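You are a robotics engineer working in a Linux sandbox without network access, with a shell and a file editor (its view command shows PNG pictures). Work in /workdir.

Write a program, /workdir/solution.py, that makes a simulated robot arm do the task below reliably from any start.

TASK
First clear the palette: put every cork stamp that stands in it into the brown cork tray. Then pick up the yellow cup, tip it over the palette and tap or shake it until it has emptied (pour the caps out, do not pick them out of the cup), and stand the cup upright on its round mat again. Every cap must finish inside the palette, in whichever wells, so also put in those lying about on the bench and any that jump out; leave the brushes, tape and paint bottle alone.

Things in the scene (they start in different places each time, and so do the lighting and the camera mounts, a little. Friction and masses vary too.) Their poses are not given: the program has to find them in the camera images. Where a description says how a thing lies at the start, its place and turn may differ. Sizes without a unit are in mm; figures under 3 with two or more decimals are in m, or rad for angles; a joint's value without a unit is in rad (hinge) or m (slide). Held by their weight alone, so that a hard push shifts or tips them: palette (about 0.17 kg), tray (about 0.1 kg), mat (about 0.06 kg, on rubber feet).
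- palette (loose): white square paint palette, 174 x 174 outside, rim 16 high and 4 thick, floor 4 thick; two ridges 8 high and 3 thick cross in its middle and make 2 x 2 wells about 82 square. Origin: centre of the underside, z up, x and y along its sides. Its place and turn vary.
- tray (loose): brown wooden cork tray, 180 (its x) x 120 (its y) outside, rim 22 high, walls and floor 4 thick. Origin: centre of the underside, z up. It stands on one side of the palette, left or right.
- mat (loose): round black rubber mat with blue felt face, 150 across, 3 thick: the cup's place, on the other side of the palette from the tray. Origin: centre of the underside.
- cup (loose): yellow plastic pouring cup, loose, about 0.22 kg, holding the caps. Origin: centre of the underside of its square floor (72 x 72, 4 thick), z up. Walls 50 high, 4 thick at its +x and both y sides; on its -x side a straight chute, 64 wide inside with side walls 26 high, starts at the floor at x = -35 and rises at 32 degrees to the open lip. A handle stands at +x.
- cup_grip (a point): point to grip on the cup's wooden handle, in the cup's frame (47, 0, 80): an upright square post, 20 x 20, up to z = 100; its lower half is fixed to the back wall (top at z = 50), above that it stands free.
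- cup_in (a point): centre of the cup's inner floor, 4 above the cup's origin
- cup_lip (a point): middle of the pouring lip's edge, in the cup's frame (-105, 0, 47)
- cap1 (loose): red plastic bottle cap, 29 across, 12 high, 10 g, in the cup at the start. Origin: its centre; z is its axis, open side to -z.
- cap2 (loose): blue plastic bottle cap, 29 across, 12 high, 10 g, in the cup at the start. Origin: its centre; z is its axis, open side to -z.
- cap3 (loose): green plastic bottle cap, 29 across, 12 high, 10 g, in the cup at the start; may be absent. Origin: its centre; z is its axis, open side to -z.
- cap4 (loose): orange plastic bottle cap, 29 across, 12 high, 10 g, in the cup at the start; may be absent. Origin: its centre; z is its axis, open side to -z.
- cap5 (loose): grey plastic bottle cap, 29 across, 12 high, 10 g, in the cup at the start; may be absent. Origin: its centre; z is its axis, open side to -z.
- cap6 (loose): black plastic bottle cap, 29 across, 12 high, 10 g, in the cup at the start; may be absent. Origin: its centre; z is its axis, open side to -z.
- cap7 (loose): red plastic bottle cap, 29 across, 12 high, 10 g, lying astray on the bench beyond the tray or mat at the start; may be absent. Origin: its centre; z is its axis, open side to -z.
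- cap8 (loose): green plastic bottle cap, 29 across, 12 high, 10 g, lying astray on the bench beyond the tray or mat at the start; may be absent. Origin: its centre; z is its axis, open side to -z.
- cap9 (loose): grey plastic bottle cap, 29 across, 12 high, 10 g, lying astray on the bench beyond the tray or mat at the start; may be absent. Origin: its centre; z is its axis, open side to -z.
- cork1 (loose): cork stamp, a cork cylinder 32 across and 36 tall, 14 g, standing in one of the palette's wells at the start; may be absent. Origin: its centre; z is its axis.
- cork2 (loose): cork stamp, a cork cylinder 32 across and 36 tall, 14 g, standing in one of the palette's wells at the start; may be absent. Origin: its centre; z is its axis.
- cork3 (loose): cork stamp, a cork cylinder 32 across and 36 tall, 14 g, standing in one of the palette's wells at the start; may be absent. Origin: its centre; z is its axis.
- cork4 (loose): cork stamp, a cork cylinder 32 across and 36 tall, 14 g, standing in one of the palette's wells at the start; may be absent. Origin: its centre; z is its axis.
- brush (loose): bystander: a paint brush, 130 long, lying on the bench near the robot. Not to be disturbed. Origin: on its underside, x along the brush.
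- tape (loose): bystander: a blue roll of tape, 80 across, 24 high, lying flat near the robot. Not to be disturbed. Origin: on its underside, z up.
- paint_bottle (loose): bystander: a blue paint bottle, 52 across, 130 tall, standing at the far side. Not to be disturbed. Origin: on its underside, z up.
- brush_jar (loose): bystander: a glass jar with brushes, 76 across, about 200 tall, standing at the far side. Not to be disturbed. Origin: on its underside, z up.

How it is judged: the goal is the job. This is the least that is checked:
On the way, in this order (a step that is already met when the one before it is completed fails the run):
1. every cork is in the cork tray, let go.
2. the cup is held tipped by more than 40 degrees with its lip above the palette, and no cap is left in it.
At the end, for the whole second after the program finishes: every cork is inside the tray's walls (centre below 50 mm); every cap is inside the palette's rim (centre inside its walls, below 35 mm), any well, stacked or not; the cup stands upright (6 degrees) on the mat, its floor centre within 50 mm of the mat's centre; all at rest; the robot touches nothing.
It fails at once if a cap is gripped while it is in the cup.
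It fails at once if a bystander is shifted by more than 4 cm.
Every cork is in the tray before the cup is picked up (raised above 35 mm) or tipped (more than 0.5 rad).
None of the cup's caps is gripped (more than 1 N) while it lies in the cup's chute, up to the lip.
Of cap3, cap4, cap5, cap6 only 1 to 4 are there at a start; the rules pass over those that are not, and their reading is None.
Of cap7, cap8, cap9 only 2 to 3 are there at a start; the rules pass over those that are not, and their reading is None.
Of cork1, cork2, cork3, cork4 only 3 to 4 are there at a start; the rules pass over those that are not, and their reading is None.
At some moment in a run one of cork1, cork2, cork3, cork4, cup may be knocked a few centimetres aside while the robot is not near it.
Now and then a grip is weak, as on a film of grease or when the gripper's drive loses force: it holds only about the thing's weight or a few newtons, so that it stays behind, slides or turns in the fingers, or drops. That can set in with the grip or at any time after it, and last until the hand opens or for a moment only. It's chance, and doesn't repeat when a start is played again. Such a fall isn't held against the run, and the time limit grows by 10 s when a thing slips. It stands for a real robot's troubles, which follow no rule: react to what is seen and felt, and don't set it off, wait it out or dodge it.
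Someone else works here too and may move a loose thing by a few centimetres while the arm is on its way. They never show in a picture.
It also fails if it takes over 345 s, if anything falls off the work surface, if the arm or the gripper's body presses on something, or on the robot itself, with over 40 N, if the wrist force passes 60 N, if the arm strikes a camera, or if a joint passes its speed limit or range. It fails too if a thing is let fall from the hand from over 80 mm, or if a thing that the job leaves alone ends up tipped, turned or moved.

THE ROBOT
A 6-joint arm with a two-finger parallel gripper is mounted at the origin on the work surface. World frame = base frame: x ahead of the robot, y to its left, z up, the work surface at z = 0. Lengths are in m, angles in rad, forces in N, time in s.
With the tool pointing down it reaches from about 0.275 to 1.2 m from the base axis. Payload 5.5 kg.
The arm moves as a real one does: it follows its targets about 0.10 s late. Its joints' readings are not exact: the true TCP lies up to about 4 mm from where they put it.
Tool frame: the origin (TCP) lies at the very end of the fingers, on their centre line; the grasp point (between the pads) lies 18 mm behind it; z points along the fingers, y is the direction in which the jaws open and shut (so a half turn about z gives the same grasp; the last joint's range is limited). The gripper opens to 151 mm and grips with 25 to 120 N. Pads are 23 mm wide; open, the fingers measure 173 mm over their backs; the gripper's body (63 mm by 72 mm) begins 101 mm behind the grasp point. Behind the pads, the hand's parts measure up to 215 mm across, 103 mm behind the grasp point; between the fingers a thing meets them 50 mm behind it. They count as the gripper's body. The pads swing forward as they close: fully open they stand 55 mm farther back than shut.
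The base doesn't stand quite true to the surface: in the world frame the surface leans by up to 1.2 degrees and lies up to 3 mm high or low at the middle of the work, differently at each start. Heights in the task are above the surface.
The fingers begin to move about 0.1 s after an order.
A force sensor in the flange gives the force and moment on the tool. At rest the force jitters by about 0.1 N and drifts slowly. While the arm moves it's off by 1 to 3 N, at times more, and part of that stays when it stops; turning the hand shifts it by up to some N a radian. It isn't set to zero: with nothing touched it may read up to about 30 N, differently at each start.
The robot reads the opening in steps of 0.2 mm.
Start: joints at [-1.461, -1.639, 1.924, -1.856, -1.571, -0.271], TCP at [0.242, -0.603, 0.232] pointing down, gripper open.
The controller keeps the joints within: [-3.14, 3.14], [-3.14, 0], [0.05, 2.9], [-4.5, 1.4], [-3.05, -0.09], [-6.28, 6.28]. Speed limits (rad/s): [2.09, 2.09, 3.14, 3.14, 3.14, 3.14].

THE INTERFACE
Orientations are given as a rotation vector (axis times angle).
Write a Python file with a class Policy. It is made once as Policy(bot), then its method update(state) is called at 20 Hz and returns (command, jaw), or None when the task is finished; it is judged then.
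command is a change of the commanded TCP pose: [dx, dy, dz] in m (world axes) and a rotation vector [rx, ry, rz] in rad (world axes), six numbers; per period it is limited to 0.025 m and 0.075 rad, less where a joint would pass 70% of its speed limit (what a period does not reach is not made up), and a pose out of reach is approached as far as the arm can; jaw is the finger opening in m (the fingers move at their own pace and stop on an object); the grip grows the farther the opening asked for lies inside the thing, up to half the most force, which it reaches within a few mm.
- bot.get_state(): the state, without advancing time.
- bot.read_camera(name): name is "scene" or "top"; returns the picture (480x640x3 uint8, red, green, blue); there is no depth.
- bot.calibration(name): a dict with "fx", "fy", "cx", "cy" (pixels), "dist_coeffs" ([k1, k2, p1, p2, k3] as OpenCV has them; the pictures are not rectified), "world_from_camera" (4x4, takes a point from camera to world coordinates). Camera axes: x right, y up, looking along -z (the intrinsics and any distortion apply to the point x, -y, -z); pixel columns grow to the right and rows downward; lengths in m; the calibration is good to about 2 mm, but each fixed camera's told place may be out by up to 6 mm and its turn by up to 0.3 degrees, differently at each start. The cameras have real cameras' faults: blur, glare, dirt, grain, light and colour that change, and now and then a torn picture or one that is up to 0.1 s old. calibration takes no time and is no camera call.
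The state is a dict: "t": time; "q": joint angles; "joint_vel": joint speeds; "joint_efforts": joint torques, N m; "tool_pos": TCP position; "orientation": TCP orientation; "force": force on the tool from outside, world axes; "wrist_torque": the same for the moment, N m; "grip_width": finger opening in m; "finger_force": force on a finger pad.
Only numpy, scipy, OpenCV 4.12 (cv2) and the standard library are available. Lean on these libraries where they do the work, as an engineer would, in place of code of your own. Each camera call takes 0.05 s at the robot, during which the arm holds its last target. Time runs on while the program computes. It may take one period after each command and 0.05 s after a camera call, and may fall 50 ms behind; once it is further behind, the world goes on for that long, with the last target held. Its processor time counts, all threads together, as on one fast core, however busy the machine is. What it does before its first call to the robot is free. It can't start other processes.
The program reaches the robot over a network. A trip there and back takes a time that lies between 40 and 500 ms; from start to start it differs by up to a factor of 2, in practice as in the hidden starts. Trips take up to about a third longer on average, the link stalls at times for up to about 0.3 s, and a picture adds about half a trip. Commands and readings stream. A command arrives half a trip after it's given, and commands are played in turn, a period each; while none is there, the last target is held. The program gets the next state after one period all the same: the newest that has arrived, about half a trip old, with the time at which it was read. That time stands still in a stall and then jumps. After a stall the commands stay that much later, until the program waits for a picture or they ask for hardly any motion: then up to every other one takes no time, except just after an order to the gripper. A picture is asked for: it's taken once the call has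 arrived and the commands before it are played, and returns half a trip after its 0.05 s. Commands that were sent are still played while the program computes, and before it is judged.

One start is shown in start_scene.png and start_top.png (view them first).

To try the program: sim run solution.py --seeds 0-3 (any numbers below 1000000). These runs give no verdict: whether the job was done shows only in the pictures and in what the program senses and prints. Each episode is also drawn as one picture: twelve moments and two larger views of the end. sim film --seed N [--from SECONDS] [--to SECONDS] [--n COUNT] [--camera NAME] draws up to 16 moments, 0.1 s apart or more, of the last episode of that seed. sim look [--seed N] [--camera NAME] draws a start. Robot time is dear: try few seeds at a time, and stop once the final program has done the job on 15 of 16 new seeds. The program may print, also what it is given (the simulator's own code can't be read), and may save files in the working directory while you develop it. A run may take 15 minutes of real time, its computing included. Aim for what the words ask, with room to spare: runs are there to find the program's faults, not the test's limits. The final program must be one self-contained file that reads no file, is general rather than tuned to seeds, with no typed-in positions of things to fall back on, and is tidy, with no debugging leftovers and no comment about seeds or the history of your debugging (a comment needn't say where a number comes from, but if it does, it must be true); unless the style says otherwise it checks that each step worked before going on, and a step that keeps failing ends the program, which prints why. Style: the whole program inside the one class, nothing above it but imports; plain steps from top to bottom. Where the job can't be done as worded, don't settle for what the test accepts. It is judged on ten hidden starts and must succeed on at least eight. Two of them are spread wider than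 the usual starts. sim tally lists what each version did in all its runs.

View /workdir/start_scene.png

View /workdir/start_top.png

```bash
cd /workdir; ls -la; sim --help; nproc; python3 -c "import cv2,scipy,numpy;print(cv2.__version__,scipy.__version__,numpy.__version__)"; pip list 2>/dev/null
```

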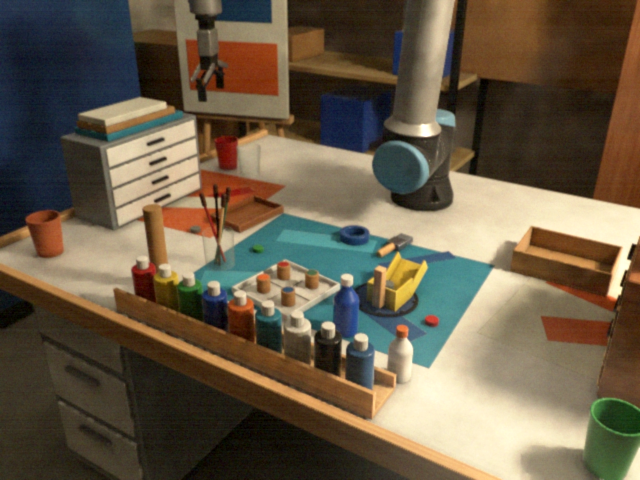

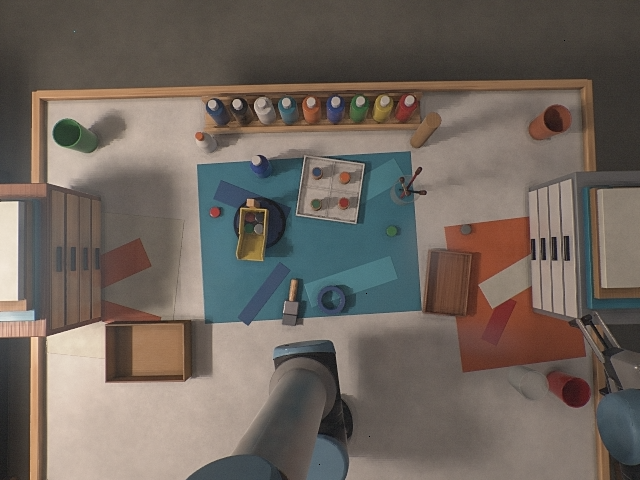

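```text
total 852
drwxr-xr-x  3 agent agent   4096 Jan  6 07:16 .
drwxr-xr-x 23 root  root    4096 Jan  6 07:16 ..
drwxr-xr-x  2 agent agent   4096 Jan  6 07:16 pics
-rw-r--r--  1 agent agent 454061 Jan  1  1970 start_scene.png
-rw-r--r--  1 agent agent 404076 Jan  1  1970 start_top.png
usage: sim [-h] {run,look,film,tally} ...

positional arguments:
  {run,look,film,tally}

options:
  -h, --help            show this help message and exit
4
4.12.0 1.16.1 2.3.5
```

```bash
cd /workdir; for c in run look film tally; do sim $c --help; done; ls pics; time sim look --seed 1 --camera top; ls pics
```

```text
usage: sim run [-h] [--seeds SEEDS] [--film] program

positional arguments:
  program

options:
  -h, --help     show this help message and exit
  --seeds SEEDS
  --film
usage: sim look [-h] [--seed SEED] [--camera CAMERA]

options:
  -h, --help       show this help message and exit
  --seed SEED
  --camera CAMERA
usage: sim film [-h] [--seed SEED] [--from START] [--to STOP] [--n N]
                [--camera CAMERA]

options:
  -h, --help       show this help message and exit
  --seed SEED
  --from START
  --to STOP
  --n N
  --camera CAMERA
usage: sim tally [-h] [program]

positional arguments:
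  program

options:
  -h, --help  show this help message and exit
picture: /workdir/pics/look_1.png
look_1.png

real	0m2.699s
user	0m0.028s
sys	0m0.008s
```

```bash
cd /workdir; mkdir -p data; cat > grab.py <<'E'
import numpy as np, cv2, pickle, time, os
class Policy:
    def __init__(s,bot):
        s.bot=bot
        d={'cal':{n:bot.calibration(n) for n in('top','scene')},'top':[],'scene':[],'t':[]}
        d['state']=bot.get_state()
        for i in range(5):
            for n in('top','scene'):
                d[n].append(bot.read_camera(n)); d['t'].append(bot.get_state()['t'])
        k=len(os.listdir('/workdir/data'))
        pickle.dump(d,open('/workdir/data/%d_%d.pkl'%(time.time()*1000,os.getpid()),'wb'))
        print(d['t']); print(d['state']); print(d['cal'])
    def update(s,st): return None
E
time sim run grab.py --seeds 0-1; ls data pics
```

```text
seed 0: ran (6.11 s)
  peaks (forces smoothed over 0.04 s; joint_speed as a share of its limit): {'wrist_N': 0.06, 'joint_speed': 0.0}
  printed:
    [0.3333, 0.8333, 1.325, 1.8083, 2.2917, 2.7833, 3.2417, 3.725, 4.2083, 4.6667]
    {'t': 0.0, 'q': array([-1.46100731, -1.63870383,  1.9242137 , -1.85629716, -1.57079965,
           -0.27101867]), 'joint_vel': array([ 7.37594364e-04, -4.78415335e-04, -1.02411002e-03, -1.05155104e-03,
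           -6.99811540e-04, -6.32256047e-05]), 'joint_efforts': array([-3.92825259e-01, -3.97631203e+01, -4.73014786e+01, -4.56481930e+00,
            5.33535943e-04,  1.72494126e-03]), 'tool_pos': array([ 0.24157233, -0.60345044,  0.23200378]), 'orientation': array([-2.60171131e+00,  1.76087276e+00,  1.31818415e-05]), 'force': array([  6.57851673,  12.44028651, -20.82448997]), 'wrist_torque': array([ 0.40351704, -0.02434195,  0.11357502]), 'finger_force': 0.0, 'grip_width': 0.15085}
    {'top': {'fx': 431.4, 'fy': 430.9333333333333, 'cx': 329.1466666666667, 'cy': 240.1, 'dist_coeffs': array([-5.457e-02,  6.415e-02,  2.800e-04, -1.000e-05, -2.073e-02]), 'world_from_camera': array([[-0.00735487,  0.99714956, -0.07509105,  0.45389586],
           [-0.99993281, -0.00800664, -0.00838244, -0.06066474],
           [-0.00895977,  0.07502436,  0.99714145,  1.21738412],
           [ 0.        ,  0.        ,  0.        ,  1.        ]])}, 'scene': {'fx': 610.48, 'fy': 610.1999999999999, 'cx': 319.0733333333333, 'cy': 238.20666666666668, 'dist_coeffs': array([0., 0., 0., 0., 0.]), 'world_from_camera': array([[-0.53072503, -0.39801079,  0.74827692,  1.61987302],
           [ 0.84734844, -0.26814117,  0.45836768,  0.63716207],
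           [ 0.01820857,  0.87731849,  0.47956306,  0.77537842],
           [ 0.        ,  0.        ,  0.        ,  1.        ]])}}
seed 1: ran (5.69 s)
  peaks (forces smoothed over 0.04 s; joint_speed as a share of its limit): {'wrist_N': 0.06, 'joint_speed': 0.0}
  printed:
    [0.3083, 0.7083, 1.15, 1.6333, 2.0583, 2.475, 2.9, 3.3417, 3.7917, 4.2583]
    {'t': 0.0, 'q': array([-1.46099853, -1.63869573,  1.92420164, -1.85630619, -1.57079699,
           -0.27099553]), 'joint_vel': array([-0.00020051,  0.000252  , -0.00202791,  0.00050955,  0.00070383,
            0.00140971]), 'joint_efforts': array([ 6.71591133e-01, -4.06326038e+01, -4.71286404e+01, -4.53116348e+00,
            5.99900039e-02,  4.30766989e-03]), 'tool_pos': array([ 0.24157987, -0.60345893,  0.23200784]), 'orientation': array([ 2.60169975e+00, -1.76089216e+00,  3.23747480e-06]), 'force': array([  1.79630881, -12.00486831,  -5.37379347]), 'wrist_torque': array([0.03384903, 0.00312726, 0.0136697 ]), 'finger_force': 0.0, 'grip_width': 0.15085}
    {'top': {'fx': 431.4, 'fy': 430.9333333333333, 'cx': 329.1466666666667, 'cy': 240.1, 'dist_coeffs': array([-5.457e-02,  6.415e-02,  2.800e-04, -1.000e-05, -2.073e-02]), 'world_from_camera': array([[-2.01597502e-02,  9.97432486e-01, -6.87169632e-02,
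             4.56456260e-01],
           [-9.99796311e-01, -2.01780081e-02,  4.28469749e-04,
            -3.51835346e-02],
           [-9.59201793e-04,  6.87116041e-02,  9.97636104e-01,
             1.23719391e+00],
           [ 0.00000000e+00,  0.00000000e+00,  0.00000000e+00,
             1.00000000e+00]])}, 'scene': {'fx': 610.48, 'fy': 610.1999999999999, 'cx': 319.0733333333333, 'cy': 238.20666666666668, 'dist_coeffs': array([0., 0., 0., 0., 0.]), 'world_from_camera': array([[-0.51383664, -0.37892681,  0.76966641,  1.63426588],
           [ 0.85774885, -0.2430844 ,  0.45296454,  0.62512573],
           [ 0.01545349,  0.89293026,  0.4499297 ,  0.70810736],
           [ 0.        ,  0.        ,  0.        ,  1.        ]])}}
2 run
data:
1799219811000_940.pkl
1799219812752_939.pkl

pics:
look_1.png

real	0m12.266s
user	0m0.030s
sys	0m0.004s
```

```bash
cd /workdir; rm data/*; sed -i 's/^        print(d.*$//' grab.py; for s in $(seq 0 15); do sim run grab.py --seeds $s >/dev/null; mv data/1[0-9][0-9][0-9]*_*.pkl data/s$s.pkl; done; ls data pics
cat > v.py <<'E'
import pickle,cv2,numpy as np
for cam in('top','scene'):
  for g in range(4):
    ims=[]
    for s in range(4*g,4*g+4):
        d=pickle.load(open(f'data/s{s}.pkl','rb'))
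        im=np.median(np.array(d[cam]),0).astype(np.uint8)[:,:,::-1]
        im=im[90:370,110:530] if cam=='top' else im[150:430,130:550]
        im=cv2.resize(im,None,fx=2.2,fy=2.2,interpolation=cv2.INTER_CUBIC)
        cv2.putText(im,str(s),(5,25),0,1,(0,0,255),2); ims.append(im)
    cv2.imwrite(f'pics/m_{cam}{g}.png',np.vstack([np.hstack(ims[:2]),np.hstack(ims[2:])]))
E
python3 v.py
```

View /workdir/pics/m_top0.png

View /workdir/pics/m_scene0.png

```text
data:
s0.pkl
s1.pkl
s10.pkl
s11.pkl
s12.pkl
s13.pkl
s14.pkl
s15.pkl
s2.pkl
s3.pkl
s4.pkl
s5.pkl
s6.pkl
s7.pkl
s8.pkl
s9.pkl

pics:
look_1.png
```

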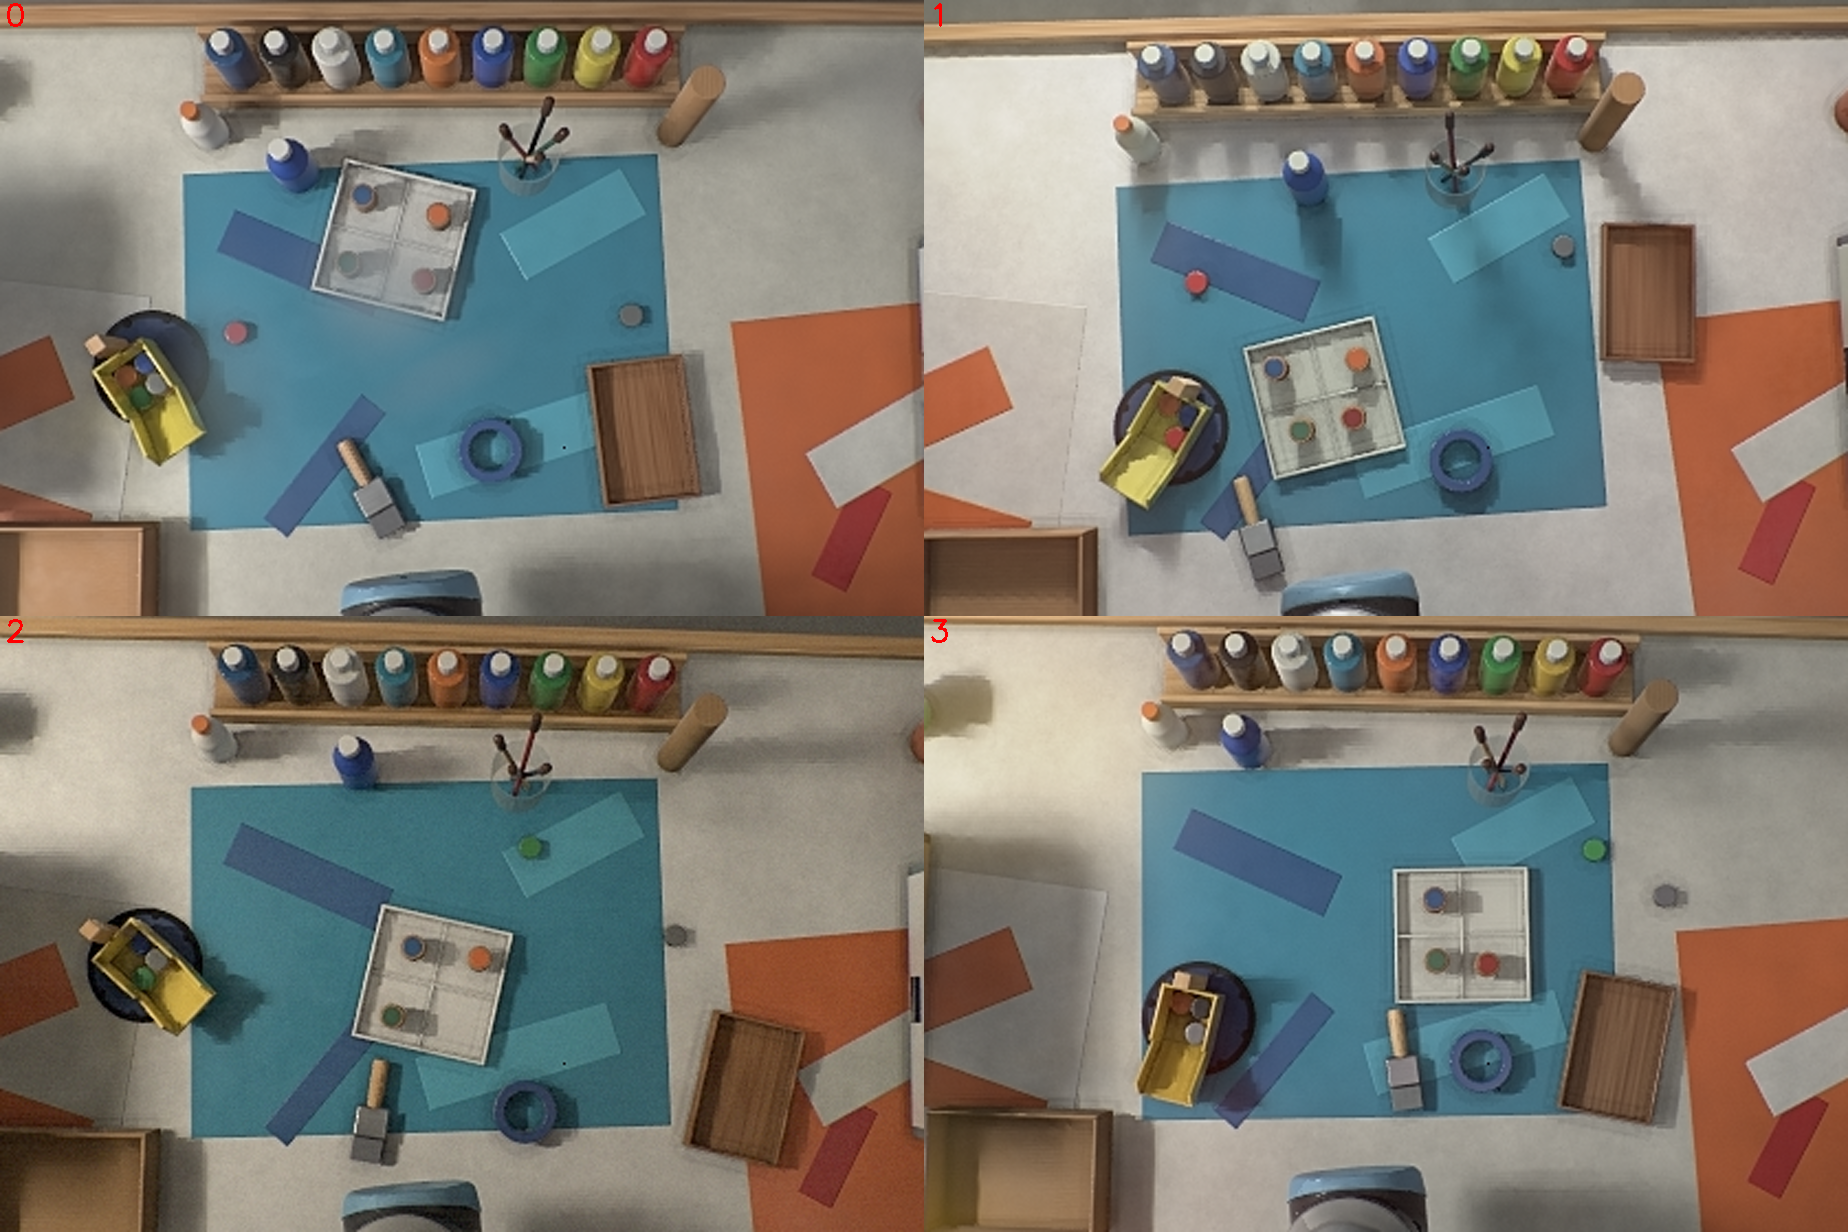

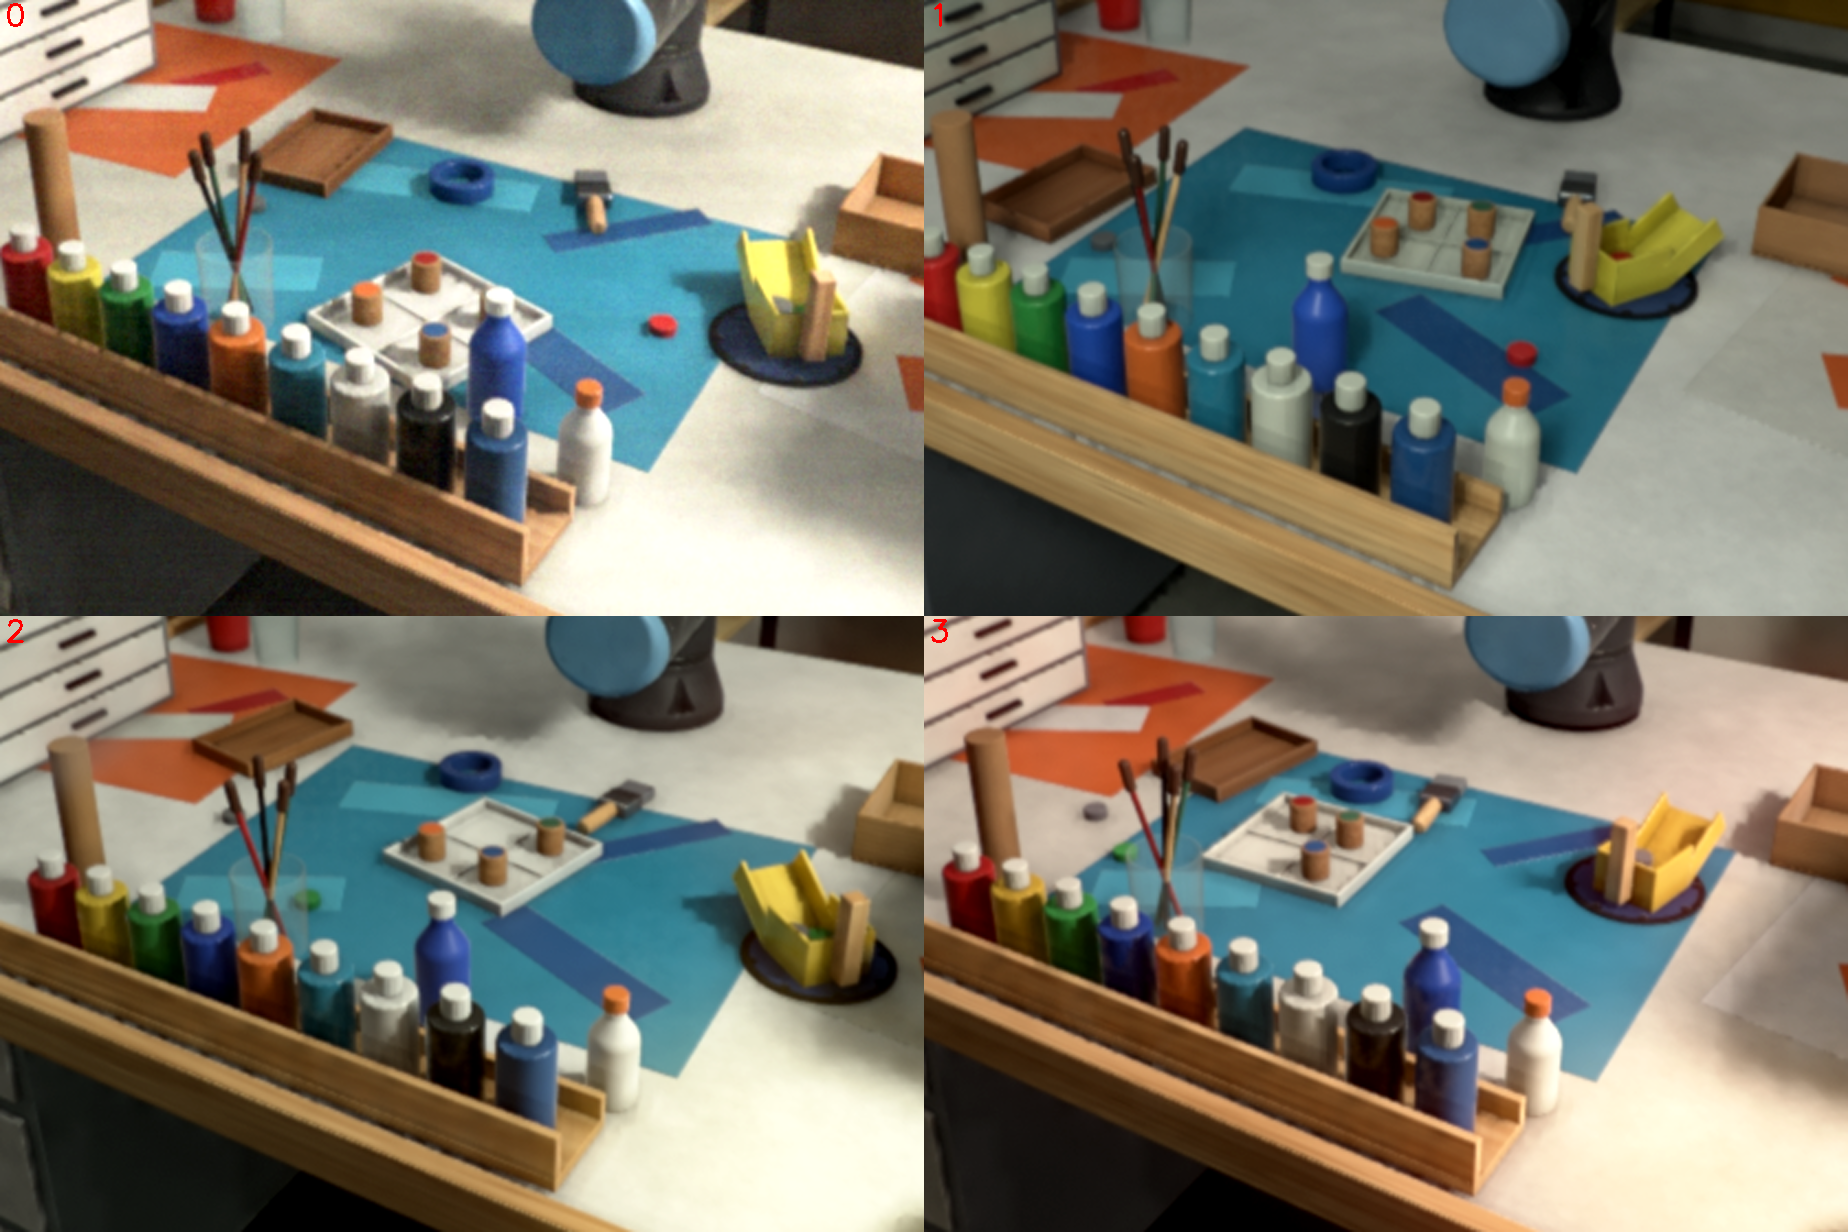

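View /workdir/pics/m_top1.png

View /workdir/pics/m_top2.png

View /workdir/pics/m_top3.png

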